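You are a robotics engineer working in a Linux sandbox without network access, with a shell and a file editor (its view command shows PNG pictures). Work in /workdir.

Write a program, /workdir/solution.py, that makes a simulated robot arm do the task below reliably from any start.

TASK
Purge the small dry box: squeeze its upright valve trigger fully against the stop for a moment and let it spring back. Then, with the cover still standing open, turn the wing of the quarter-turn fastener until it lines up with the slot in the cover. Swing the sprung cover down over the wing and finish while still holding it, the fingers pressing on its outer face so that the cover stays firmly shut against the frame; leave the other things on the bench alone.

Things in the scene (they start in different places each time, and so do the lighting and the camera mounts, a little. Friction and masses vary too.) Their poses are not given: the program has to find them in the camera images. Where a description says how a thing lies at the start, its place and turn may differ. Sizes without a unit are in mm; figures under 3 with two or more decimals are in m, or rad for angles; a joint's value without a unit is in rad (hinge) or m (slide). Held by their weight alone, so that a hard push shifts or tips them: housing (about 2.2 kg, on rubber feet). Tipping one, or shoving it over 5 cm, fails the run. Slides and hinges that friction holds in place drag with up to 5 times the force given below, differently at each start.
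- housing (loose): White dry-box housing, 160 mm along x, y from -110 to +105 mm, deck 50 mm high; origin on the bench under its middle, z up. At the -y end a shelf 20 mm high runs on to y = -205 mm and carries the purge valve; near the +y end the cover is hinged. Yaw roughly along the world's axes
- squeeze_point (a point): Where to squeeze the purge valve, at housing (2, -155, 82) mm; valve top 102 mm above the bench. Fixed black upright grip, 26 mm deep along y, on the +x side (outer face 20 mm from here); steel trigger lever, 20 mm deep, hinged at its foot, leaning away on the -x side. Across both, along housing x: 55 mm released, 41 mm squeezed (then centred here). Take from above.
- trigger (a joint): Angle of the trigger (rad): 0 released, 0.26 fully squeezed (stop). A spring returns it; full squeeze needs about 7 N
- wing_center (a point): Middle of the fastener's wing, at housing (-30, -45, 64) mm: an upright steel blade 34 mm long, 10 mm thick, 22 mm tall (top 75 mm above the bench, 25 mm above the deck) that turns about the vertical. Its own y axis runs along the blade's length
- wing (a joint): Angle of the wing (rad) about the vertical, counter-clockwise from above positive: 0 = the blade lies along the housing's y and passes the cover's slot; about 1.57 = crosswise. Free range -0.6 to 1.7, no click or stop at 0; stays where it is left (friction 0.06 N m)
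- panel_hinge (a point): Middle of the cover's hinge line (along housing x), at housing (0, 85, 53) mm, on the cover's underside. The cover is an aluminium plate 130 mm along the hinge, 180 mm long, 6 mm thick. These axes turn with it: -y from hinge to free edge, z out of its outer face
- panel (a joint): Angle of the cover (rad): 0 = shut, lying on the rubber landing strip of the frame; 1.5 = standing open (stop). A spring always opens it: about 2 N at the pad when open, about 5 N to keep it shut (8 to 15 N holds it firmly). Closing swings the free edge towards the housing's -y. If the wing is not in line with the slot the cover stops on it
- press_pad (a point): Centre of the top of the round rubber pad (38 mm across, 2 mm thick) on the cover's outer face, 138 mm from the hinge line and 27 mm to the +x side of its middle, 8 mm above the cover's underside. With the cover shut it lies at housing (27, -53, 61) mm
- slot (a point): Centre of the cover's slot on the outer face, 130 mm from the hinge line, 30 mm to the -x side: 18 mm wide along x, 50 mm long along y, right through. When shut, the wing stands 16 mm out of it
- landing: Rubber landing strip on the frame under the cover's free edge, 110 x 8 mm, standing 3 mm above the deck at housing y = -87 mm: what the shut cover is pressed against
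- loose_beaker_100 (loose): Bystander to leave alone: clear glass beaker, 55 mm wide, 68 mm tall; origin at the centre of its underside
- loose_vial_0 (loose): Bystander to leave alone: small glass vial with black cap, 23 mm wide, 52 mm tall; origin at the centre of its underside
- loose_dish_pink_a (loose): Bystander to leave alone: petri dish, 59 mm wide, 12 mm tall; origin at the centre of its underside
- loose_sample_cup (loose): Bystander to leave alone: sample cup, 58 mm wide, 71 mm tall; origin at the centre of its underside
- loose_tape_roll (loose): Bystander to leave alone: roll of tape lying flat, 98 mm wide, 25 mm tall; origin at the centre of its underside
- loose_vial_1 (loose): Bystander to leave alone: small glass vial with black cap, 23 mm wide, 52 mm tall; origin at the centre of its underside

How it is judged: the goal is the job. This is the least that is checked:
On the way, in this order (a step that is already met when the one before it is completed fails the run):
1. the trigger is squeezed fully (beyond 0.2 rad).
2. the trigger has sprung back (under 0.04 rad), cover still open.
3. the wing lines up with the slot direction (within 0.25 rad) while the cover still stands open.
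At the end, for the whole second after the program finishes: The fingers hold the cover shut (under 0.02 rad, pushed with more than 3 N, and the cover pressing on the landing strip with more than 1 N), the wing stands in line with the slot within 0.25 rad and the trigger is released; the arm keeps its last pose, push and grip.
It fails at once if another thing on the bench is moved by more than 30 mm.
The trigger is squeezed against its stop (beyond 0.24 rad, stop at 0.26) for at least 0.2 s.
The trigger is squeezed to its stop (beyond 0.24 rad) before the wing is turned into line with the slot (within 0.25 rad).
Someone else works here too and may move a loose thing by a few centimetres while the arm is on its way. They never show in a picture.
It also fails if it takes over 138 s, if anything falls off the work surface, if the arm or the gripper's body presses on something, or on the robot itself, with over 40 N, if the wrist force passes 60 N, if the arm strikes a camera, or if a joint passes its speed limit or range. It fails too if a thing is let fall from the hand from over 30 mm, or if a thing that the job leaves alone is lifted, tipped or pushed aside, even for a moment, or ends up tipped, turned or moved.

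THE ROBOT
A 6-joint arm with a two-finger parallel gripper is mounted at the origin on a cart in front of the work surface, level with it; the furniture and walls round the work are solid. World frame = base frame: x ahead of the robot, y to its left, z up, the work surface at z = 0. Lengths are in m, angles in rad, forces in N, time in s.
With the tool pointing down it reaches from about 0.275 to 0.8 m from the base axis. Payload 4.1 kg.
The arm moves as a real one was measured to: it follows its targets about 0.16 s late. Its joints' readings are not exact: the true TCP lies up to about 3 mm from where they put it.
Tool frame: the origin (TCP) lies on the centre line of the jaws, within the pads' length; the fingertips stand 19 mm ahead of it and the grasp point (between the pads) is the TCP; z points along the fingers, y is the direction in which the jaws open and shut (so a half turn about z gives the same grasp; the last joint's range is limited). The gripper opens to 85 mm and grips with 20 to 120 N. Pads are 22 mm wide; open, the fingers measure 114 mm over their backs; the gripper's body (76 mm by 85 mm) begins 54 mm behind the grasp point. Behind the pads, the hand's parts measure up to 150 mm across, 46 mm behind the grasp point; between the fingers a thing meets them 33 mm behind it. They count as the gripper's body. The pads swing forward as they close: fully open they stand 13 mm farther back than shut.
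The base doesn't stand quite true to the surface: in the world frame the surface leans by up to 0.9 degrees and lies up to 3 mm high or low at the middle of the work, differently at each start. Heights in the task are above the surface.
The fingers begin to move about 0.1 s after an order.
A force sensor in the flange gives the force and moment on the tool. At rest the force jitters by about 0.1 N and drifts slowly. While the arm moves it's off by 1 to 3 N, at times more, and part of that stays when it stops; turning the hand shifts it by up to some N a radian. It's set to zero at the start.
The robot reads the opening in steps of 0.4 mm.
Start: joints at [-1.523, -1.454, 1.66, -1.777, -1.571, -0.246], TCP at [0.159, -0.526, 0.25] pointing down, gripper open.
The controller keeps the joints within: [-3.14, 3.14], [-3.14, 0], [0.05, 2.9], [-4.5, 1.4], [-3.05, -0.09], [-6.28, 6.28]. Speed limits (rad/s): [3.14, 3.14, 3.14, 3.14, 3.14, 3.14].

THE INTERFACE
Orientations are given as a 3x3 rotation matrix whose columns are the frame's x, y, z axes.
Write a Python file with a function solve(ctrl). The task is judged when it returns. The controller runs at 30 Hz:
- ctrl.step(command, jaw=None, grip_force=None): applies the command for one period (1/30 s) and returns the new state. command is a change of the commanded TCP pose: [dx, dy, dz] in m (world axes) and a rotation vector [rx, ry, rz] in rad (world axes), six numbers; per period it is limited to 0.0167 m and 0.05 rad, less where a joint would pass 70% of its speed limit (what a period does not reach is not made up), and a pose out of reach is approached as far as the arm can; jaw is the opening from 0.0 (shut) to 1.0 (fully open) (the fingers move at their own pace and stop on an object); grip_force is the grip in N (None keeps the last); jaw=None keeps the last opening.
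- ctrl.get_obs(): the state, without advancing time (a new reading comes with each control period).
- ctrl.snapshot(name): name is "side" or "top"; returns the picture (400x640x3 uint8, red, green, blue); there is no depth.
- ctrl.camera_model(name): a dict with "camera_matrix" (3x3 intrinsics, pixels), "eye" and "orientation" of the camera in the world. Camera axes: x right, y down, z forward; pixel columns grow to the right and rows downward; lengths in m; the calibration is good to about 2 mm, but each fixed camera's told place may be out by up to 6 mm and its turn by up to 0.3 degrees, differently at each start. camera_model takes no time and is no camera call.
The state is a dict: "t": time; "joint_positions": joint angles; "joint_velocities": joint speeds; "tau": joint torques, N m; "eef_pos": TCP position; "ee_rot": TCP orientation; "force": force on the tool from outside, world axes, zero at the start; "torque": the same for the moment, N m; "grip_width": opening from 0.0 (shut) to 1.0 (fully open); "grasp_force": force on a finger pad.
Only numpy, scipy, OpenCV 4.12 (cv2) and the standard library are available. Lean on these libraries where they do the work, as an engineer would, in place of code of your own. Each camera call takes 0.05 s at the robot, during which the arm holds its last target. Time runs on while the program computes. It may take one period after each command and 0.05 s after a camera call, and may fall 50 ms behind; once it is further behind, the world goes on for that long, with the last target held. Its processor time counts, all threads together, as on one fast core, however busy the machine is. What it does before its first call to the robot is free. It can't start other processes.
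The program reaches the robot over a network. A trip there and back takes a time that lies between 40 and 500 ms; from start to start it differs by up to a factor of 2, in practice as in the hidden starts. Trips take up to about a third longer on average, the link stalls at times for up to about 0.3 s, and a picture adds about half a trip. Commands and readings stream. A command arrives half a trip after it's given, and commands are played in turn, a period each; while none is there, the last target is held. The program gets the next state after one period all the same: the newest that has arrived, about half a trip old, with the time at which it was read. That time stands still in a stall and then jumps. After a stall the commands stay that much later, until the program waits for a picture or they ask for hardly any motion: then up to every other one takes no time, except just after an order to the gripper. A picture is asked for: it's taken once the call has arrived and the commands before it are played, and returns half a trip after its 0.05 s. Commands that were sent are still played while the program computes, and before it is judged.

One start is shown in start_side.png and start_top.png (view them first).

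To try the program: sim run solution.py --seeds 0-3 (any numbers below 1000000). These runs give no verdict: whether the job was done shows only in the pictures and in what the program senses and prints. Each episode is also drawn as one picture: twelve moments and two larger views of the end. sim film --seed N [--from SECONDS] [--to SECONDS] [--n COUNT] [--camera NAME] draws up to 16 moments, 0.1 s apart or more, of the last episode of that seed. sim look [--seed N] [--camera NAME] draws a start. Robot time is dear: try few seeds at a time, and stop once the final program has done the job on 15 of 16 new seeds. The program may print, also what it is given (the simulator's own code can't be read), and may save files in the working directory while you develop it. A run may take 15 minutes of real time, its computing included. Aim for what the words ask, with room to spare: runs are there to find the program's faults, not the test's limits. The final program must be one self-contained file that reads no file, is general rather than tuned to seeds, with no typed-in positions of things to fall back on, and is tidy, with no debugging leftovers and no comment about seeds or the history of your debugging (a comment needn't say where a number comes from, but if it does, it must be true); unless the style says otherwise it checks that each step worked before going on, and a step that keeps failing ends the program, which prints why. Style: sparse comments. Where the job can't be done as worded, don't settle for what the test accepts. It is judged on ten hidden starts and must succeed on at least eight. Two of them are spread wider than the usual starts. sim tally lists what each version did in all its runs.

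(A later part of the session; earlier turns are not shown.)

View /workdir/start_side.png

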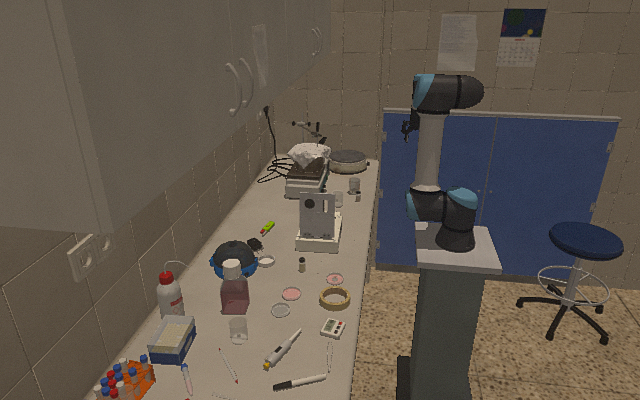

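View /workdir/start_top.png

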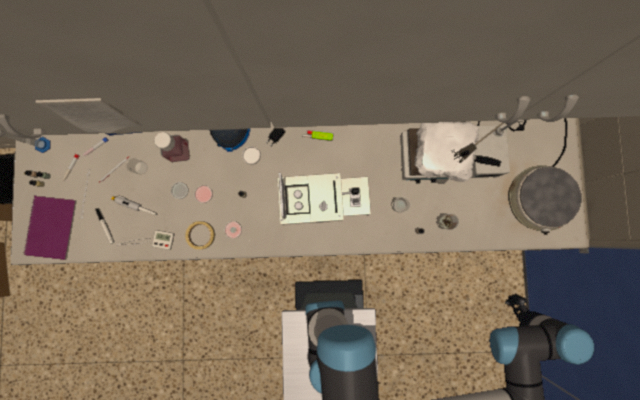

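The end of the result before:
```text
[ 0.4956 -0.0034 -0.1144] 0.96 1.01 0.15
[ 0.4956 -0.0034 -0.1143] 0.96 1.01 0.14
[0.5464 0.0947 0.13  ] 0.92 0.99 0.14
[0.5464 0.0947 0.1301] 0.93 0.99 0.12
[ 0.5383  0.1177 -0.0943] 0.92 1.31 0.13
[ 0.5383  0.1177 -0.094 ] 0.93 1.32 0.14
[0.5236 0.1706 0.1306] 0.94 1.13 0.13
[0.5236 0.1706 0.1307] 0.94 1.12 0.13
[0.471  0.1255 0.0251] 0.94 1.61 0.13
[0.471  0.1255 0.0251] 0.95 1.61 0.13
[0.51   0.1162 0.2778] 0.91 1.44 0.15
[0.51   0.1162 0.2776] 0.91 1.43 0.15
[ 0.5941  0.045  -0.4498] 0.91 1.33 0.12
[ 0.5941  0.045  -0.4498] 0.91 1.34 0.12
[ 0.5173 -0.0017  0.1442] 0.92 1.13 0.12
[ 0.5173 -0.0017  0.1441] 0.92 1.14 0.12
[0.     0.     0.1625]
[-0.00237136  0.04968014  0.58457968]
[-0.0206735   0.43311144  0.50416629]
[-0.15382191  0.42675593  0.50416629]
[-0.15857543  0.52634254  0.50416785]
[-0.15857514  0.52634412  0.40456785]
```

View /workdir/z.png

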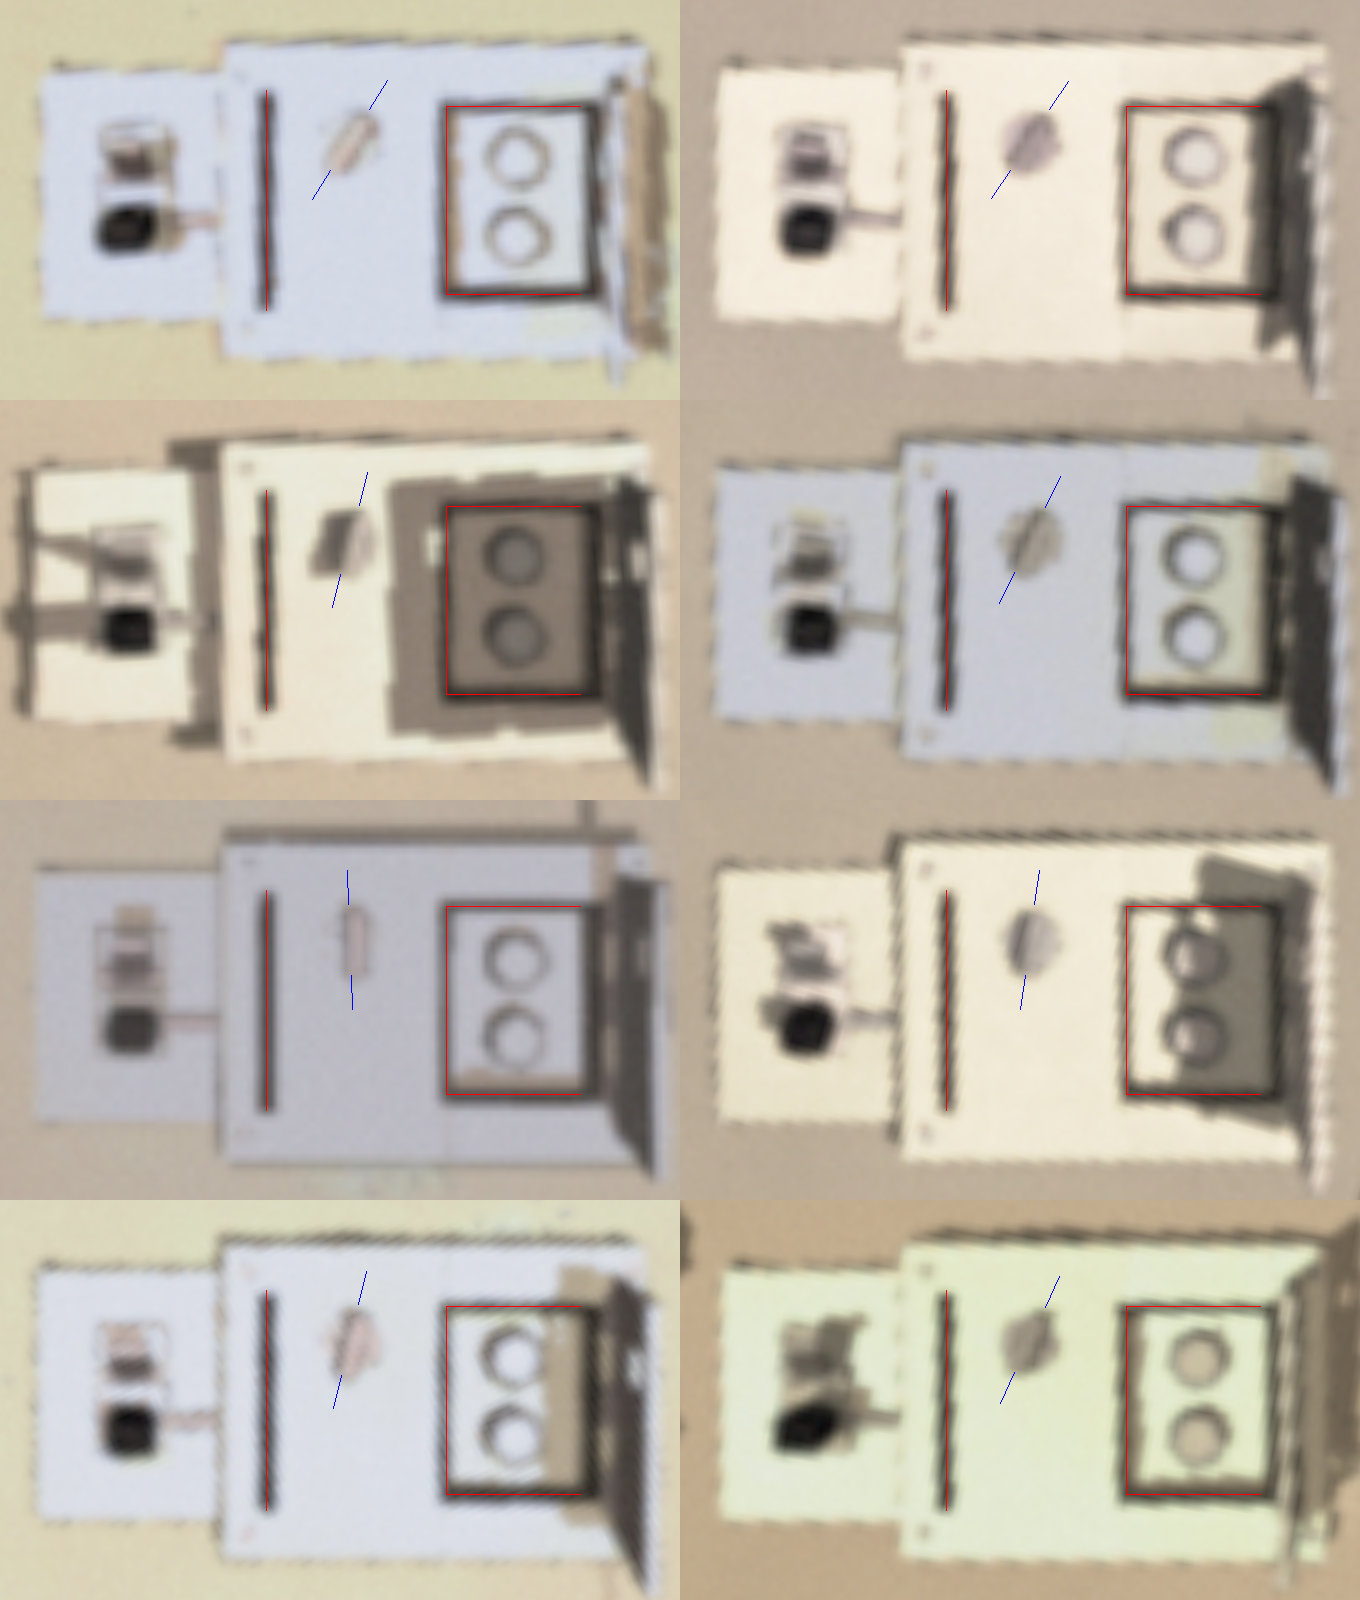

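```bash
cd /workdir; mkdir -p logs; cat > logw.py <<'E'

import pickle as _p
class _Log:
    def __init__(s,c): s.c=c; s.rows=[]; s.pics=[]; s.jaw=1.; s.cmd=c.get_obs()['eef_pos'].copy()
    def step(s,command,jaw=None,grip_force=None):
        o=s.c.step(command,jaw=jaw,grip_force=grip_force); s.cmd=s.cmd+np.array(command[:3])
        if jaw is not None: s.jaw=jaw
        s.rows.append(dict(o,cmd=s.cmd,jaw=s.jaw)); return o
    def get_obs(s): return s.c.get_obs()
    def camera_model(s,n): return s.c.camera_model(n)
    def snapshot(s,n):
        p=s.c.snapshot(n); s.pics.append((n,s.c.get_obs()['t'],p)); return p
_solve=solve
def solve(ctrl):
    l=_Log(ctrl)
    try: _solve(l)
    finally:
        n='logs/%.5f.pkl'%ctrl.camera_model('top')['eye'][0]; print(n)
        _p.dump(dict(rows=l.rows,pics=l.pics,top=ctrl.camera_model('top'),side=ctrl.camera_model('side')),open(n,'wb'))
E
cat > e1.py <<'E'
def hand(yaw): return turn(yaw)@np.array([[0,-1,0],[-1,0,0],[0,0,-1.]])
def solve(c):
    o=c.get_obs(); S=dict(p=o['eef_pos'].copy(),R=o['ee_rot'].copy())
    def wait(t,**k):
        for _ in range(int(t*30)): o=c.step(np.zeros(6),**k)
        return o
    def move(p,R=None,v=.2):
        R=S['R'] if R is None else R
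        d=np.r_[p-S['p'],Rotation.from_matrix(R@S['R'].T).as_rotvec()]
        n=int(30*1.57*max(np.linalg.norm(d[:3])/v,np.linalg.norm(d[3:])/1.0))+3
        for s in np.diff((1-np.cos(np.linspace(0,np.pi,n+1)))/2): c.step(d*s)
        S['p']=p;S['R']=R
    cam=c.camera_model('top')
    def look():
        im=c.snapshot('top');p,s=find_housing(im,cam);print(c.get_obs()['t'],p.round(4),round(s,2),find_wing_angle(im,cam,p));return p
    P=look()
    h=to_world(P,[-.0055,-.155,.2])
    move(h+[-.15,0,.04],hand(P[2]),.3);move(h);wait(.5);P=look()
    move(to_world(P,[-.0055,-.155,.135]),hand(P[2]));wait(.5);P=look();c.snapshot('side')
    move(to_world(P,[-.0055,-.155,.135]),hand(P[2]))
    move(to_world(P,[-.0055,-.155,.088]),v=.04);wait(1);look();c.snapshot('side')
    f0=wait(.3)['force']
    for w in np.arange(85,34,-.17):
        o=c.step(np.zeros(6),jaw=w/85,grip_force=20)
        if np.linalg.norm(o['force']-f0)>11: break
    wait(1.5);wait(1.5,jaw=1);look()
    move(to_world(P,[-.0055,-.155,.135]));wait(.1,jaw=0)
    move(to_world(P,[.03,-.05,.135]));move(to_world(P,[.03,-.05,.08]),v=.08);f0=wait(1)['force'];look()
    for i in range(300):
        o=c.step([0,0,-.0001,0,0,0]);S['p']=S['p']-[0,0,.0001]
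        if o['force'][2]-f0[2]>2:break
    wait(1.2);move(S['p']+[0,0,.04]);wait(1)
E
cat vis.py e1.py logw.py > exp.py; sim run exp.py --seeds 0-1
cat > pl.py <<'E'
import sys,pickle,numpy as np,cv2
d=pickle.load(open(sys.argv[1],'rb'));R=d['rows']
a,b,st=float(sys.argv[2]),float(sys.argv[3]),int(sys.argv[4])
np.set_printoptions(suppress=True,precision=1,linewidth=200,floatmode='fixed')
for r in R[::st]:
    if a<=r['t']<=b: print('%.2f'%r['t'],r['cmd']*1e3,r['eef_pos']*1e3,'F',r['force'],'T',r['torque']*100,'w %.1f %.1f g %.1f'%(r['jaw']*85,r['grip_width']*85,r['grasp_force']))
E
```

```text
seed 0: ran (35.82 s)
  peaks (forces smoothed over 0.04 s; joint_speed as a share of its limit): {'wrist_N': 34.05, 'joint_speed': 0.22}
  printed:
    0.3667 [0.51   0.1162 0.2778] 0.91 1.4400019684549905
    5.55 [0.5103 0.116  0.2831] 0.78 1.465114204027783
    7.2083 [0.5102 0.116  0.2819] 0.8 1.4401873054549688
    11.3333 [0.5102 0.116  0.2826] 0.82 1.4369907426084243
    24.6833 [0.5096 0.1158 0.28  ] 0.81 1.4318004048107373
    29.1 [ 0.6402 -0.1806  0.0008] 0.38 0.5466088651442338
    logs/0.39307.pkl
seed 1: ran (33.32 s)
  peaks (forces smoothed over 0.04 s; joint_speed as a share of its limit): {'wrist_N': 32.83, 'joint_speed': 0.22}
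  printed:
    0.3833 [ 0.5173 -0.0017  0.1442] 0.92 1.1282109830602414
    5.1583 [ 0.5174 -0.0021  0.1459] 0.88 0.6927852248332487
    6.8583 [ 0.5172 -0.0018  0.1414] 0.89 1.0174907294653708
    11.075 [ 0.5174 -0.0018  0.1459] 0.88 1.1026019175392645
    20.9833 [ 0.5163 -0.0019  0.1354] 0.88 1.101029154562462
    25.1583 [ 0.515  -0.0017  0.1202] 0.48 1.6859626321048617
    logs/0.41033.pkl
seed 0 drawn, picture: /workdir/pics/film_10_0.png
seed 1 drawn, picture: /workdir/pics/film_10_1.png
2 run
```

```bash
cd /workdir; python3 pl.py logs/0.39307.pkl 0 12 6;  python3 pl.py logs/0.39307.pkl 14 25 5; python3 pl.py logs/0.39307.pkl 30 35 2
cat > pp.py <<'E'
import sys,pickle,numpy as np,cv2
L=[]
for f in sys.argv[1:]:
  d=pickle.load(open(f,'rb'))
  for n,t,p in d['pics']:
    c=cv2.resize(p[130:270,230:430,::-1],None,fx=2.5,fy=2.5,interpolation=cv2.INTER_CUBIC);cv2.putText(c,'%.1f'%t,(5,20),0,.7,(0,0,255),2);L.append(c)
while len(L)%4:L.append(0*L[0])
cv2.imwrite('z.png',cv2.vconcat([cv2.hconcat(L[i:i+4]) for i in range(0,len(L),4)]))
E
python3 pp.py logs/*.pkl
```

```bash
cd /workdir; python3 pl.py logs/0.41033.pkl 14 22 5; python3 pl.py logs/0.41033.pkl 26 32 3
```

View /workdir/z.png

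View /workdir/pics/film_10_0.png

```text
0.40 [ 159.3 -526.3  250.3] [ 159.3 -526.4  250.3] F [0.1 0.2 0.1] T [ 0.2 -0.1 -0.8] w 85.0 85.1 g 0.0
0.57 [ 163.0 -518.8  250.1] [ 159.3 -526.4  250.3] F [-0.1 -0.4 -0.1] T [-0.1 -0.2  0.6] w 85.0 85.1 g 0.0
0.76 [ 171.9 -500.4  249.8] [ 159.3 -526.4  250.3] F [-0.1  0.1  0.2] T [-1.7 -0.5  1.6] w 85.0 85.1 g 0.0
1.01 [ 185.6 -472.0  249.2] [ 161.1 -522.5  250.1] F [ 0.2 -0.3 -0.5] T [-4.5  2.2  0.6] w 85.0 85.1 g 0.0
1.18 [ 203.6 -434.8  248.4] [ 166.1 -512.3  250.0] F [-0.3 -1.4 -0.1] T [-5.2  4.7  0.5] w 85.0 85.1 g 0.0
1.41 [ 225.0 -390.5  247.5] [ 179.1 -485.8  249.5] F [-0.4  0.6 -0.7] T [-4.2  3.6  0.5] w 85.0 85.1 g 0.0
1.57 [ 248.8 -341.2  246.4] [ 191.5 -460.3  249.0] F [-1.2 -0.5 -0.1] T [-3.3  2.8  0.5] w 85.0 85.1 g 0.0
1.74 [ 274.0 -289.2  245.3] [ 208.1 -426.2  248.4] F [ 0.1 -0.0  0.2] T [-3.7  1.3 -0.7] w 85.0 85.1 g 0.0
2.01 [ 299.4 -236.7  244.2] [ 238.1 -364.9  247.2] F [ 0.4 -1.0  0.1] T [-1.8  2.5 -0.4] w 85.0 85.1 g 0.0
2.18 [ 323.8 -186.3  243.2] [ 259.7 -320.7  246.2] F [-1.6  0.1 -0.5] T [-2.2  2.5 -1.3] w 85.0 85.1 g 0.0
2.36 [ 346.1 -140.1  242.2] [ 281.9 -275.0  245.2] F [-1.0  0.3 -0.7] T [-1.1  2.5 -0.3] w 85.0 85.1 g 0.0
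2.57 [ 365.4 -100.3  241.4] [ 308.0 -221.0  244.0] F [-0.0 -0.7  0.6] T [-0.9 -1.1 -1.4] w 85.0 85.1 g 0.0
2.82 [380.6 -68.8 240.7] [ 337.2 -160.4  242.7] F [ 0.3  0.2 -0.2] T [ 1.1 -1.1 -0.3] w 85.0 85.1 g 0.0
2.96 [391.2 -47.0 240.3] [ 352.0 -129.6  242.0] F [-0.5  0.2  0.6] T [ 1.6 -0.0 -0.6] w 85.0 85.1 g 0.0
3.19 [396.6 -35.8 240.0] [372.5 -86.6 241.1] F [-0.2 -0.9  0.3] T [ 1.5 -0.9 -0.6] w 85.0 85.1 g 0.0
3.42 [399.4 -34.4 239.4] [384.9 -60.4 240.6] F [-1.2 -0.4  0.3] T [-1.2  1.7 -0.3] w 85.0 85.1 g 0.0
3.55 [416.1 -34.4 235.0] [390.7 -48.2 240.3] F [ 0.3 -0.6 -0.8] T [ 2.9 -0.2 -0.2] w 85.0 85.1 g 0.0
3.81 [445.7 -34.4 227.1] [396.7 -35.8 240.0] F [-0.3 -0.4 -0.7] T [ 2.4  2.6 -0.5] w 85.0 85.1 g 0.0
3.98 [481.3 -34.4 217.6] [402.4 -34.6 238.7] F [-1.4  0.2  0.6] T [1.9 8.4 0.8] w 85.0 85.1 g 0.0
4.19 [514.9 -34.4 208.6] [422.3 -34.5 233.6] F [-0.3 -0.9  0.2] T [2.0 7.9 0.6] w 85.0 85.1 g 0.0
4.41 [538.7 -34.4 202.3] [455.7 -34.6 224.8] F [-1.4  1.3  0.3] T [1.5 4.3 1.8] w 85.0 85.1 g 0.0
4.56 [547.3 -34.4 200.0] [482.0 -34.6 217.8] F [ 0.4  1.5 -1.0] T [1.8 2.2 1.8] w 85.0 85.1 g 0.0
4.79 [547.3 -34.4 200.0] [519.3 -34.5 207.7] F [-0.5 -0.3 -0.5] T [ 2.0 -1.4 -0.4] w 85.0 85.1 g 0.0
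4.99 [547.3 -34.4 200.0] [539.9 -34.5 201.9] F [ 0.9 -0.2  0.0] T [ 0.6 -3.7  2.0] w 85.0 85.1 g 0.0
5.62 [547.3 -34.4 195.6] [547.3 -34.4 200.0] F [-0.7  0.2  0.2] T [-0.1  1.9 -0.9] w 85.0 85.1 g 0.0
5.92 [547.8 -34.4 167.5] [547.3 -34.4 200.0] F [-0.4  0.1  0.1] T [-0.7  1.9  0.3] w 85.0 85.1 g 0.0
6.06 [548.2 -34.4 139.4] [547.3 -34.4 199.3] F [-0.3  0.1  0.7] T [0.8 1.5 0.0] w 85.0 85.1 g 0.0
6.32 [548.3 -34.4 135.0] [547.9 -34.4 175.3] F [-1.0 -0.7  0.3] T [-0.0 -2.2  1.9] w 85.0 85.1 g 0.0
6.48 [548.3 -34.4 135.0] [548.1 -34.4 154.9] F [-0.9 -0.3 -0.3] T [-0.5 -2.9  0.7] w 85.0 85.1 g 0.0
6.71 [548.3 -34.4 135.0] [548.2 -34.4 138.3] F [0.4 0.4 0.0] T [ 2.3 -0.1  0.9] w 85.0 85.1 g 0.0
7.97 [548.0 -34.4 134.7] [548.3 -34.4 135.0] F [-0.5  0.3  0.1] T [1.7 1.9 1.1] w 85.0 85.1 g 0.0
8.20 [548.0 -34.4 132.3] [548.3 -34.4 135.0] F [-0.1  0.3  0.2] T [2.0 1.0 0.3] w 85.0 85.1 g 0.0
8.38 [548.0 -34.4 127.7] [548.1 -34.4 135.0] F [-0.5  0.5  0.4] T [ 1.7  2.7 -1.0] w 85.0 85.1 g 0.0
8.52 [548.0 -34.4 121.4] [548.1 -34.4 134.4] F [-0.4  0.4  0.1] T [ 1.1 -0.8 -0.2] w 85.0 85.1 g 0.0
8.74 [548.0 -34.4 114.0] [548.1 -34.4 132.1] F [0.1 0.0 0.6] T [ 0.7 -1.7  1.9] w 85.0 85.1 g 0.0
9.00 [548.0 -34.4 106.4] [548.1 -34.4 125.9] F [-0.3 -0.4  0.8] T [ 0.1  1.7 -0.8] w 85.0 85.1 g 0.0
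9.18 [548.0 -34.4  99.4] [548.1 -34.4 119.9] F [-0.2 -0.1  0.6] T [ 1.8 -0.3  0.5] w 85.0 85.1 g 0.0
9.40 [548.0 -34.4  93.6] [548.1 -34.4 111.9] F [-0.3 -0.1  0.7] T [0.3 0.5 0.5] w 85.0 85.1 g 0.0
9.60 [548.0 -34.4  89.7] [548.1 -34.4 104.5] F [ 0.6 -0.4  1.2] T [ 0.6 -0.1 -0.4] w 85.0 85.1 g 0.0
9.72 [548.0 -34.4  88.0] [548.1 -34.4 100.2] F [-0.3 -0.1 -0.3] T [-1.1  0.4 -0.6] w 85.0 85.1 g 0.0
10.00 [548.0 -34.4  88.0] [548.0 -34.4  92.5] F [-0.0  0.1  0.2] T [-0.4 -0.9  0.2] w 85.0 85.1 g 0.0
10.18 [548.0 -34.4  88.0] [548.0 -34.4  89.4] F [0.1 0.4 0.1] T [ 1.5 -1.7  0.3] w 85.0 85.1 g 0.0
10.36 [548.0 -34.4  88.0] [548.0 -34.4  88.2] F [ 0.1 -0.3  0.5] T [ 0.8 -0.1 -0.4] w 85.0 85.1 g 0.0
10.56 [548.0 -34.4  88.0] [548.0 -34.4  88.0] F [-0.2  0.2  0.6] T [ 0.6 -0.9  0.8] w 85.0 85.1 g 0.0
10.78 [548.0 -34.4  88.0] [548.1 -34.4  88.0] F [0.2 0.2 0.4] T [ 1.3 -1.0 -0.2] w 85.0 85.1 g 0.0
14.04 [548.0 -34.4  88.0] [548.0 -34.4  88.0] F [-0.0  0.3  0.5] T [ 1.0 -1.9  1.3] w 75.6 78.0 g 0.0
14.22 [548.0 -34.4  88.0] [548.0 -34.4  88.0] F [-0.0 -0.0  0.6] T [ 1.2 -0.6 -1.7] w 74.8 77.3 g 0.0
14.39 [548.0 -34.4  88.0] [548.1 -34.4  88.0] F [-0.1  0.2  0.4] T [ 0.9 -0.5 -0.7] w 73.9 76.1 g 0.0
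14.54 [548.0 -34.4  88.0] [548.0 -34.4  88.0] F [ 0.0 -0.0  0.4] T [ 1.7 -0.6 -2.3] w 73.1 75.7 g 0.0
14.70 [548.0 -34.4  88.0] [548.0 -34.4  88.0] F [ 0.1 -0.2  0.8] T [ 0.4 -1.4 -2.0] w 72.2 74.5 g 0.0
14.89 [548.0 -34.4  88.0] [548.0 -34.4  88.0] F [-0.1  0.2  0.9] T [ 0.6 -1.0  0.5] w 71.4 73.7 g 0.0
15.04 [548.0 -34.4  88.0] [548.1 -34.4  88.0] F [-0.2  0.1  0.2] T [-0.3 -0.2 -0.8] w 70.5 72.9 g 0.0
15.17 [548.0 -34.4  88.0] [548.0 -34.4  88.0] F [-0.2  0.1  0.5] T [ 0.5 -0.5  0.2] w 69.7 72.5 g 0.0
15.28 [548.0 -34.4  88.0] [548.1 -34.4  88.0] F [0.2 0.2 0.4] T [ 2.1 -1.4  0.4] w 68.8 71.7 g 0.0
15.56 [548.0 -34.4  88.0] [548.1 -34.4  88.0] F [-0.2 -0.2  0.6] T [ 0.8 -0.0  1.0] w 68.0 70.6 g 0.0
15.69 [548.0 -34.4  88.0] [548.0 -34.4  88.0] F [-0.2 -0.0  0.3] T [ 3.0  1.4 -1.0] w 67.1 69.8 g 0.0
15.87 [548.0 -34.4  88.0] [548.1 -34.4  88.0] F [-0.1  0.3  0.5] T [ 3.1  0.2 -0.5] w 66.3 69.0 g 0.0
16.03 [548.0 -34.4  88.0] [548.1 -34.4  88.0] F [ 0.1 -0.1  0.6] T [-0.5 -0.8  0.2] w 65.4 68.2 g 0.0
16.23 [548.0 -34.4  88.0] [548.0 -34.4  88.0] F [-1.6 -0.3  2.1] T [-9.0 48.8 -1.7] w 64.6 67.0 g 0.9
16.39 [548.0 -34.4  88.0] [547.9 -34.5  88.1] F [-3.1 -0.6  3.7] T [-17.1  86.0  -1.3] w 63.7 66.2 g 1.6
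16.52 [548.0 -34.4  88.0] [547.9 -34.5  88.1] F [-3.2 -0.4  3.8] T [-19.6  84.4  -0.2] w 62.9 65.4 g 1.6
16.73 [548.0 -34.4  88.0] [547.9 -34.5  88.1] F [-3.1 -0.5  3.4] T [-23.0  89.7  -0.5] w 62.0 64.6 g 1.7
16.89 [548.0 -34.4  88.0] [547.9 -34.5  88.1] F [-3.1 -0.9  3.5] T [-23.4  90.7   0.1] w 61.2 63.9 g 1.7
17.05 [548.0 -34.4  88.0] [547.9 -34.6  88.1] F [-3.2 -1.0  3.8] T [-23.2  92.4  -0.1] w 60.3 62.7 g 1.8
17.17 [548.0 -34.4  88.0] [547.9 -34.6  88.1] F [-3.5 -1.0  4.1] T [-27.4  94.9   1.5] w 59.5 62.3 g 1.8
17.39 [548.0 -34.4  88.0] [547.9 -34.6  88.1] F [-3.2 -1.2  4.1] T [-28.9  95.4  -0.3] w 58.6 61.1 g 1.8
17.49 [548.0 -34.4  88.0] [547.9 -34.6  88.1] F [-3.6 -1.1  3.9] T [-28.4  97.3   0.0] w 57.8 60.7 g 1.9
17.72 [548.0 -34.4  88.0] [547.9 -34.6  88.1] F [-4.0 -0.4  3.8] T [-28.2  97.4   0.2] w 56.9 59.5 g 1.9
17.88 [548.0 -34.4  88.0] [547.9 -34.6  88.1] F [-4.0 -1.1  4.2] T [-29.3 105.9  -0.3] w 56.1 58.7 g 2.0
18.00 [548.0 -34.4  88.0] [547.9 -34.6  88.1] F [-3.7 -0.8  4.3] T [-27.9 101.0   1.2] w 55.2 57.9 g 2.0
18.20 [548.0 -34.4  88.0] [547.9 -34.6  88.1] F [-3.9 -1.0  4.1] T [-29.7 106.4   0.2] w 54.4 57.2 g 2.0
18.38 [548.0 -34.4  88.0] [547.9 -34.6  88.1] F [-4.3 -0.9  4.8] T [-32.8 112.1  -0.4] w 53.5 56.0 g 2.1
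18.55 [548.0 -34.4  88.0] [547.9 -34.6  88.1] F [-3.9 -1.1  4.4] T [-30.4 105.6   0.5] w 52.7 55.2 g 2.1
18.67 [548.0 -34.4  88.0] [547.9 -34.6  88.1] F [-4.4 -1.2  4.4] T [-32.2 109.9   1.0] w 51.8 54.8 g 2.1
18.89 [548.0 -34.4  88.0] [547.9 -34.6  88.1] F [-3.9 -1.0  4.6] T [-33.2 110.4  -0.1] w 51.0 53.6 g 2.1
19.06 [548.0 -34.4  88.0] [547.9 -34.6  88.1] F [-4.4 -1.4  4.8] T [-33.6 113.2   0.2] w 50.1 52.4 g 2.2
19.17 [548.0 -34.4  88.0] [547.9 -34.6  88.1] F [-3.9 -1.0  4.4] T [-33.6 111.8  -0.8] w 49.3 52.0 g 2.2
19.38 [548.0 -34.4  88.0] [547.9 -34.6  88.1] F [-4.8 -1.3  4.9] T [-34.9 123.5  -0.7] w 48.4 50.8 g 2.4
19.55 [548.0 -34.4  88.0] [547.9 -34.6  88.1] F [-4.5 -1.4  4.3] T [-34.0 118.6  -0.6] w 47.6 50.1 g 2.3
19.69 [548.0 -34.4  88.0] [547.9 -34.6  88.1] F [-4.3 -1.4  4.9] T [-33.4 123.8  -0.2] w 46.7 49.3 g 2.4
19.89 [548.0 -34.4  88.0] [547.9 -34.6  88.1] F [-4.7 -1.2  5.3] T [-36.2 127.5  -0.9] w 45.9 48.5 g 2.5
20.04 [548.0 -34.4  88.0] [548.0 -34.6  88.2] F [-3.0 -0.6  5.6] T [-19.0  78.5   0.3] w 45.0 47.7 g 3.8
20.22 [548.0 -34.4  88.0] [548.3 -34.5  88.3] F [0.6 0.3 4.5] T [ 2.1 -9.1 -4.5] w 44.2 46.9 g 5.8
20.37 [548.0 -34.4  88.0] [548.5 -34.4  88.5] F [3.6 0.6 3.4] T [ 14.1 -82.9  -7.2] w 43.3 46.1 g 7.5
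20.50 [548.0 -34.4  88.0] [548.7 -34.4  88.5] F [7.5 1.4 1.8] T [  33.4 -162.4   -8.0] w 42.5 45.3 g 9.3
20.72 [548.0 -34.4  88.0] [548.9 -34.3  88.7] F [8.6 2.0 3.1] T [  44.7 -200.3  -11.7] w 41.6 44.1 g 10.2
20.86 [548.0 -34.4  88.0] [549.0 -34.3  88.7] F [8.9 2.0 3.8] T [  54.6 -206.4  -12.0] w 40.8 43.8 g 10.5
21.06 [548.0 -34.4  88.0] [549.1 -34.3  88.9] F [10.3  2.6  4.1] T [  65.2 -241.2  -14.7] w 39.9 42.6 g 11.5
21.23 [548.0 -34.4  88.0] [549.2 -34.3  88.9] F [10.2  2.6  5.3] T [  69.8 -233.5  -15.7] w 39.9 41.8 g 11.3
21.29 [548.0 -34.4  88.0] [549.2 -34.3  89.0] F [10.3  3.1  4.7] T [  67.7 -238.0  -14.5] w 39.9 41.4 g 11.3
21.53 [548.0 -34.4  88.0] [549.3 -34.3  89.1] F [10.7  3.9  7.0] T [  80.8 -246.5  -19.3] w 39.9 40.6 g 19.5
21.71 [548.0 -34.4  88.0] [549.3 -34.3  89.1] F [10.7  3.7  6.5] T [  78.5 -246.8  -19.6] w 39.9 40.6 g 19.5
21.89 [548.0 -34.4  88.0] [549.3 -34.3  89.1] F [10.5  3.8  6.3] T [  80.1 -247.4  -19.7] w 39.9 40.6 g 19.5
22.06 [548.0 -34.4  88.0] [549.3 -34.3  89.1] F [10.8  3.8  6.9] T [  81.7 -247.1  -18.8] w 39.9 40.6 g 19.5
22.15 [548.0 -34.4  88.0] [549.3 -34.3  89.1] F [10.4  3.9  6.6] T [  80.7 -248.3  -19.4] w 39.9 40.6 g 19.5
22.33 [548.0 -34.4  88.0] [549.3 -34.3  89.1] F [10.7  3.8  6.9] T [  80.1 -248.0  -20.3] w 39.9 40.6 g 19.5
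22.48 [548.0 -34.4  88.0] [549.3 -34.3  89.1] F [11.3  3.7  6.7] T [  79.7 -247.2  -18.8] w 39.9 40.6 g 19.5
22.70 [548.0 -34.4  88.0] [549.3 -34.3  89.1] F [10.7  3.8  6.5] T [  79.5 -247.5  -20.2] w 85.0 40.6 g 19.5
22.83 [548.0 -34.4  88.0] [549.3 -34.3  89.1] F [10.9  3.8  7.1] T [  79.6 -247.6  -20.9] w 85.0 40.6 g 19.5
23.03 [548.0 -34.4  88.0] [548.7 -34.4  88.7] F [-4.5 -0.9 -2.5] T [-29.4  88.9  -1.1] w 85.0 44.1 g 2.0
23.23 [548.0 -34.4  88.0] [547.9 -34.4  87.8] F [-0.3  0.7 -0.1] T [ 2.8 -1.4  1.3] w 85.0 71.3 g 0.0
23.39 [548.0 -34.4  88.0] [548.1 -34.4  88.0] F [-0.2  0.3 -0.3] T [-0.7  0.5 -1.0] w 85.0 85.1 g 0.0
23.48 [548.0 -34.4  88.0] [548.1 -34.4  88.0] F [ 0.2  0.1 -0.1] T [ 0.8 -0.2  2.2] w 85.0 85.1 g 0.0
23.73 [548.0 -34.4  88.0] [548.1 -34.4  88.0] F [-0.1  0.1  0.0] T [2.6 0.0 1.1] w 85.0 85.1 g 0.0
23.84 [548.0 -34.4  88.0] [548.1 -34.4  88.0] F [-0.0  0.1  0.2] T [1.1 1.1 0.3] w 85.0 85.1 g 0.0
24.05 [548.0 -34.4  88.0] [548.1 -34.4  88.0] F [ 0.1  0.2 -0.2] T [ 2.6 -0.6 -0.2] w 85.0 85.1 g 0.0
24.88 [548.0 -34.4 101.3] [548.1 -34.4  88.0] F [0.2 0.2 0.2] T [ 1.5 -0.0 -0.0] w 85.0 85.1 g 0.0
30.00 [552.9  76.3  77.3] [552.9  76.3  78.8] F [-0.2  0.3  0.1] T [ 1.7 -1.3  0.9] w 0.0 0.0 g 0.0
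30.07 [552.9  76.3  77.1] [552.9  76.3  78.6] F [0.0 0.1 0.3] T [ 0.9 -0.7  0.1] w 0.0 0.0 g 0.0
30.12 [552.9  76.3  76.9] [552.9  76.3  78.5] F [-0.2  0.6  0.6] T [ 1.7  1.4 -0.2] w 0.0 0.0 g 0.0
30.15 [552.9  76.3  76.7] [552.9  76.3  78.4] F [-0.3  0.0  0.6] T [ 1.0 -0.5  1.7] w 0.0 0.0 g 0.0
30.15 [552.9  76.3  76.5] [552.9  76.3  78.4] F [-0.3  0.0  0.6] T [ 1.0 -0.5  1.7] w 0.0 0.0 g 0.0
30.32 [552.9  76.3  76.3] [552.9  76.3  77.9] F [-0.1  0.2  0.5] T [ 2.4 -0.9  0.9] w 0.0 0.0 g 0.0
30.38 [552.9  76.3  76.1] [552.9  76.3  77.8] F [ 0.1  0.4 -0.1] T [2.1 0.2 0.2] w 0.0 0.0 g 0.0
30.45 [552.9  76.3  75.9] [552.9  76.3  77.6] F [0.1 0.2 0.4] T [ 2.4 -0.2  0.1] w 0.0 0.0 g 0.0
30.53 [552.9  76.3  75.7] [552.9  76.3  77.4] F [0.2 0.2 0.8] T [ 2.2 -0.4 -0.3] w 0.0 0.0 g 0.0
30.60 [552.9  76.3  75.5] [552.9  76.3  77.2] F [ 0.3 -0.1  0.8] T [ 0.9 -1.1  0.1] w 0.0 0.0 g 0.0
30.63 [552.9  76.3  75.3] [552.9  76.3  77.1] F [-0.2 -0.1  0.4] T [ 1.6 -0.8 -0.3] w 0.0 0.0 g 0.0
30.70 [552.9  76.3  75.1] [552.9  76.3  77.0] F [-0.0  0.4  0.5] T [ 1.0 -1.1 -0.6] w 0.0 0.0 g 0.0
30.75 [552.9  76.3  74.9] [552.9  76.3  76.8] F [-0.2  0.5  0.6] T [ 0.4 -0.6 -0.3] w 0.0 0.0 g 0.0
30.82 [552.9  76.3  74.7] [552.9  76.3  76.6] F [0.0 0.0 0.6] T [ 1.0 -1.2 -0.4] w 0.0 0.0 g 0.0
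30.88 [552.9  76.3  74.5] [552.9  76.3  76.4] F [0.0 0.2 0.9] T [ 1.7 -0.8  0.9] w 0.0 0.0 g 0.0
30.94 [552.9  76.3  74.3] [552.9  76.3  76.3] F [-0.3 -0.2  1.0] T [ 2.1 -2.0  2.0] w 0.0 0.0 g 0.0
31.01 [552.9  76.3  74.1] [552.9  76.3  76.1] F [0.2 0.2 0.5] T [ 0.7  0.5 -0.6] w 0.0 0.0 g 0.0
31.07 [552.9  76.3  73.9] [552.9  76.3  75.9] F [0.2 0.1 0.8] T [ 1.7 -1.4  1.5] w 0.0 0.0 g 0.0
31.13 [552.9  76.3  73.7] [552.9  76.3  75.7] F [-0.2 -0.0  0.6] T [ 3.3 -0.8 -0.1] w 0.0 0.0 g 0.0
31.27 [552.9  76.3  73.5] [552.9  76.3  75.3] F [0.3 0.1 0.3] T [ 0.6  0.0 -1.7] w 0.0 0.0 g 0.0
31.32 [552.9  76.3  73.3] [552.9  76.3  75.1] F [0.1 0.1 0.4] T [ 0.7 -0.3  0.5] w 0.0 0.0 g 0.0
31.39 [552.9  76.3  73.1] [552.9  76.3  74.9] F [-0.1  0.1  0.7] T [ 2.1 -0.2  0.2] w 0.0 0.0 g 0.0
31.43 [552.9  76.3  72.9] [552.9  76.3  74.8] F [ 0.2 -0.2  0.5] T [ 0.8 -1.6  0.1] w 0.0 0.0 g 0.0
31.49 [552.9  76.3  72.7] [552.9  76.3  74.6] F [-0.0  0.1  0.8] T [ 1.4 -0.8  0.2] w 0.0 0.0 g 0.0
31.56 [552.9  76.3  72.5] [552.9  76.3  74.4] F [0.1 0.2 1.0] T [ 1.3 -1.2  1.3] w 0.0 0.0 g 0.2
31.66 [552.9  76.3  72.4] [553.0  76.3  74.3] F [-2.6  0.4  5.8] T [ 6.8 70.0  0.8] w 0.0 0.0 g 2.8
31.70 [552.9  76.3  72.4] [553.0  76.3  74.3] F [-3.4  0.3  8.0] T [ 7.1 97.8  2.0] w 0.0 0.0 g 3.8
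31.77 [552.9  76.3  72.4] [553.0  76.3  74.2] F [-5.0  0.5 11.1] T [  8.7 143.8  -0.3] w 0.0 0.0 g 5.3
31.82 [552.9  76.3  72.4] [553.1  76.3  74.2] F [-6.1  0.3 13.7] T [  8.3 178.5   0.3] w 0.0 0.0 g 6.4
31.82 [552.9  76.3  72.4] [553.1  76.3  74.2] F [-6.1  0.3 13.7] T [  8.3 178.5   0.3] w 0.0 0.0 g 6.4
31.98 [552.9  76.3  72.4] [553.1  76.3  74.0] F [-10.4   0.5  21.3] T [ 11.7 292.1  -1.3] w 0.0 0.0 g 10.3
32.05 [552.9  76.3  72.4] [553.1  76.3  74.0] F [-12.3   0.3  24.3] T [ 12.4 337.4  -1.8] w 0.0 0.0 g 11.9
32.12 [552.9  76.3  72.4] [553.1  76.3  73.9] F [-14.0   0.7  27.5] T [ 12.8 382.9  -0.5] w 0.0 0.0 g 13.4
32.18 [552.9  76.3  72.4] [553.2  76.3  73.9] F [-14.7   0.3  29.6] T [ 15.7 412.6  -1.2] w 0.0 0.0 g 14.4
32.26 [552.9  76.3  72.4] [553.2  76.3  73.9] F [-15.4   0.5  30.2] T [ 13.2 426.2  -1.1] w 0.0 0.0 g 14.8
32.33 [552.9  76.3  72.4] [553.2  76.4  73.9] F [-15.7   0.5  30.6] T [ 13.5 432.4  -1.6] w 0.0 0.0 g 15.0
32.40 [552.9  76.3  72.4] [553.2  76.4  73.9] F [-15.8   0.8  30.5] T [ 13.9 433.9  -0.0] w 0.0 0.0 g 15.0
32.47 [552.9  76.3  72.4] [553.2  76.4  73.9] F [-15.7   0.1  30.8] T [ 13.9 433.9   0.1] w 0.0 0.0 g 15.0
32.53 [552.9  76.3  72.4] [553.2  76.4  73.9] F [-15.5   0.4  30.4] T [ 14.1 434.8  -2.0] w 0.0 0.0 g 15.0
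32.60 [552.9  76.3  72.4] [553.2  76.3  73.9] F [-15.9   0.6  31.0] T [ 12.8 435.1  -1.8] w 0.0 0.0 g 15.0
32.66 [552.9  76.3  72.4] [553.2  76.4  73.9] F [-15.5   0.5  30.5] T [ 13.7 436.5  -1.6] w 0.0 0.0 g 15.0
32.73 [552.9  76.3  72.4] [553.2  76.3  73.9] F [-15.7   0.5  30.9] T [ 12.9 435.0  -1.3] w 0.0 0.0 g 15.0
32.77 [552.9  76.3  72.4] [553.2  76.3  73.9] F [-15.7   0.5  31.0] T [ 13.4 435.2  -0.3] w 0.0 0.0 g 15.0
32.82 [552.9  76.3  73.1] [553.2  76.4  73.9] F [-15.6   0.6  30.7] T [ 13.4 437.8  -1.3] w 0.0 0.0 g 15.0
32.88 [552.9  76.3  78.3] [553.2  76.4  73.9] F [-15.5   0.4  30.8] T [ 14.8 436.1  -1.8] w 0.0 0.0 g 15.0
33.00 [552.9  76.3  87.2] [553.2  76.4  73.9] F [-15.6   0.4  31.0] T [ 13.7 434.4  -2.2] w 0.0 0.0 g 15.0
33.07 [552.9  76.3  97.6] [553.2  76.3  73.9] F [-15.6   0.6  30.6] T [ 12.8 436.7  -0.1] w 0.0 0.0 g 15.0
33.13 [552.9  76.3 106.5] [553.2  76.4  73.9] F [-15.5   0.6  30.6] T [ 15.5 436.6  -0.8] w 0.0 0.0 g 15.0
33.20 [552.9  76.3 111.7] [553.2  76.3  73.9] F [-14.5   0.2  28.2] T [ 11.9 404.2  -1.0] w 0.0 0.0 g 13.8
33.27 [552.9  76.3 112.4] [553.0  76.3  74.4] F [-0.1 -0.2  0.7] T [-4.8 19.3  2.3] w 0.0 0.0 g 0.4
33.32 [552.9  76.3 112.4] [552.9  76.4  75.7] F [ 0.5  0.0 -0.6] T [ 2.9 -1.7 -0.0] w 0.0 0.0 g 0.0
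33.32 [552.9  76.3 112.4] [552.9  76.4  75.7] F [ 0.5  0.0 -0.6] T [ 2.9 -1.7 -0.0] w 0.0 0.0 g 0.0
33.38 [552.9  76.3 112.4] [552.8  76.3  80.2] F [-0.6  0.3 -1.1] T [2.6 2.3 2.5] w 0.0 0.0 g 0.0
33.45 [552.9  76.3 112.4] [552.9  76.3  87.6] F [-0.4  1.2 -0.8] T [4.0 0.2 0.5] w 0.0 0.0 g 0.0
33.59 [552.9  76.3 112.4] [553.2  76.3 104.3] F [0.6 0.0 0.6] T [0.0 0.5 1.0] w 0.0 0.0 g 0.0
33.62 [552.9  76.3 112.4] [553.2  76.3 106.3] F [ 0.8  0.8 -0.0] T [-0.1 -0.5 -1.2] w 0.0 0.0 g 0.0
33.68 [552.9  76.3 112.4] [553.2  76.3 109.7] F [0.4 0.1 0.4] T [1.5 1.1 1.0] w 0.0 0.0 g 0.0
33.79 [552.9  76.3 112.4] [553.0  76.3 111.7] F [ 0.2 -0.1  0.1] T [2.1 1.0 1.4] w 0.0 0.0 g 0.0
33.86 [552.9  76.3 112.4] [553.0  76.3 112.1] F [ 0.1  0.0 -0.2] T [1.5 2.0 0.6] w 0.0 0.0 g 0.0
33.91 [552.9  76.3 112.4] [553.0  76.3 112.2] F [ 0.3 -0.1 -0.2] T [-0.1  0.4 -0.6] w 0.0 0.0 g 0.0
33.98 [552.9  76.3 112.4] [553.0  76.3 112.3] F [-0.0 -0.2 -0.4] T [ 0.7 -0.2 -0.5] w 0.0 0.0 g 0.0
34.04 [552.9  76.3 112.4] [552.9  76.3 112.4] F [ 0.2  0.0 -0.2] T [0.2 0.4 0.9] w 0.0 0.0 g 0.0
34.11 [552.9  76.3 112.4] [552.9  76.3 112.4] F [-0.3  0.4 -0.2] T [ 2.9 -0.6  0.1] w 0.0 0.0 g 0.0
34.16 [552.9  76.3 112.4] [552.9  76.3 112.4] F [-0.1 -0.1 -0.0] T [1.2 1.7 0.5] w 0.0 0.0 g 0.0
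```

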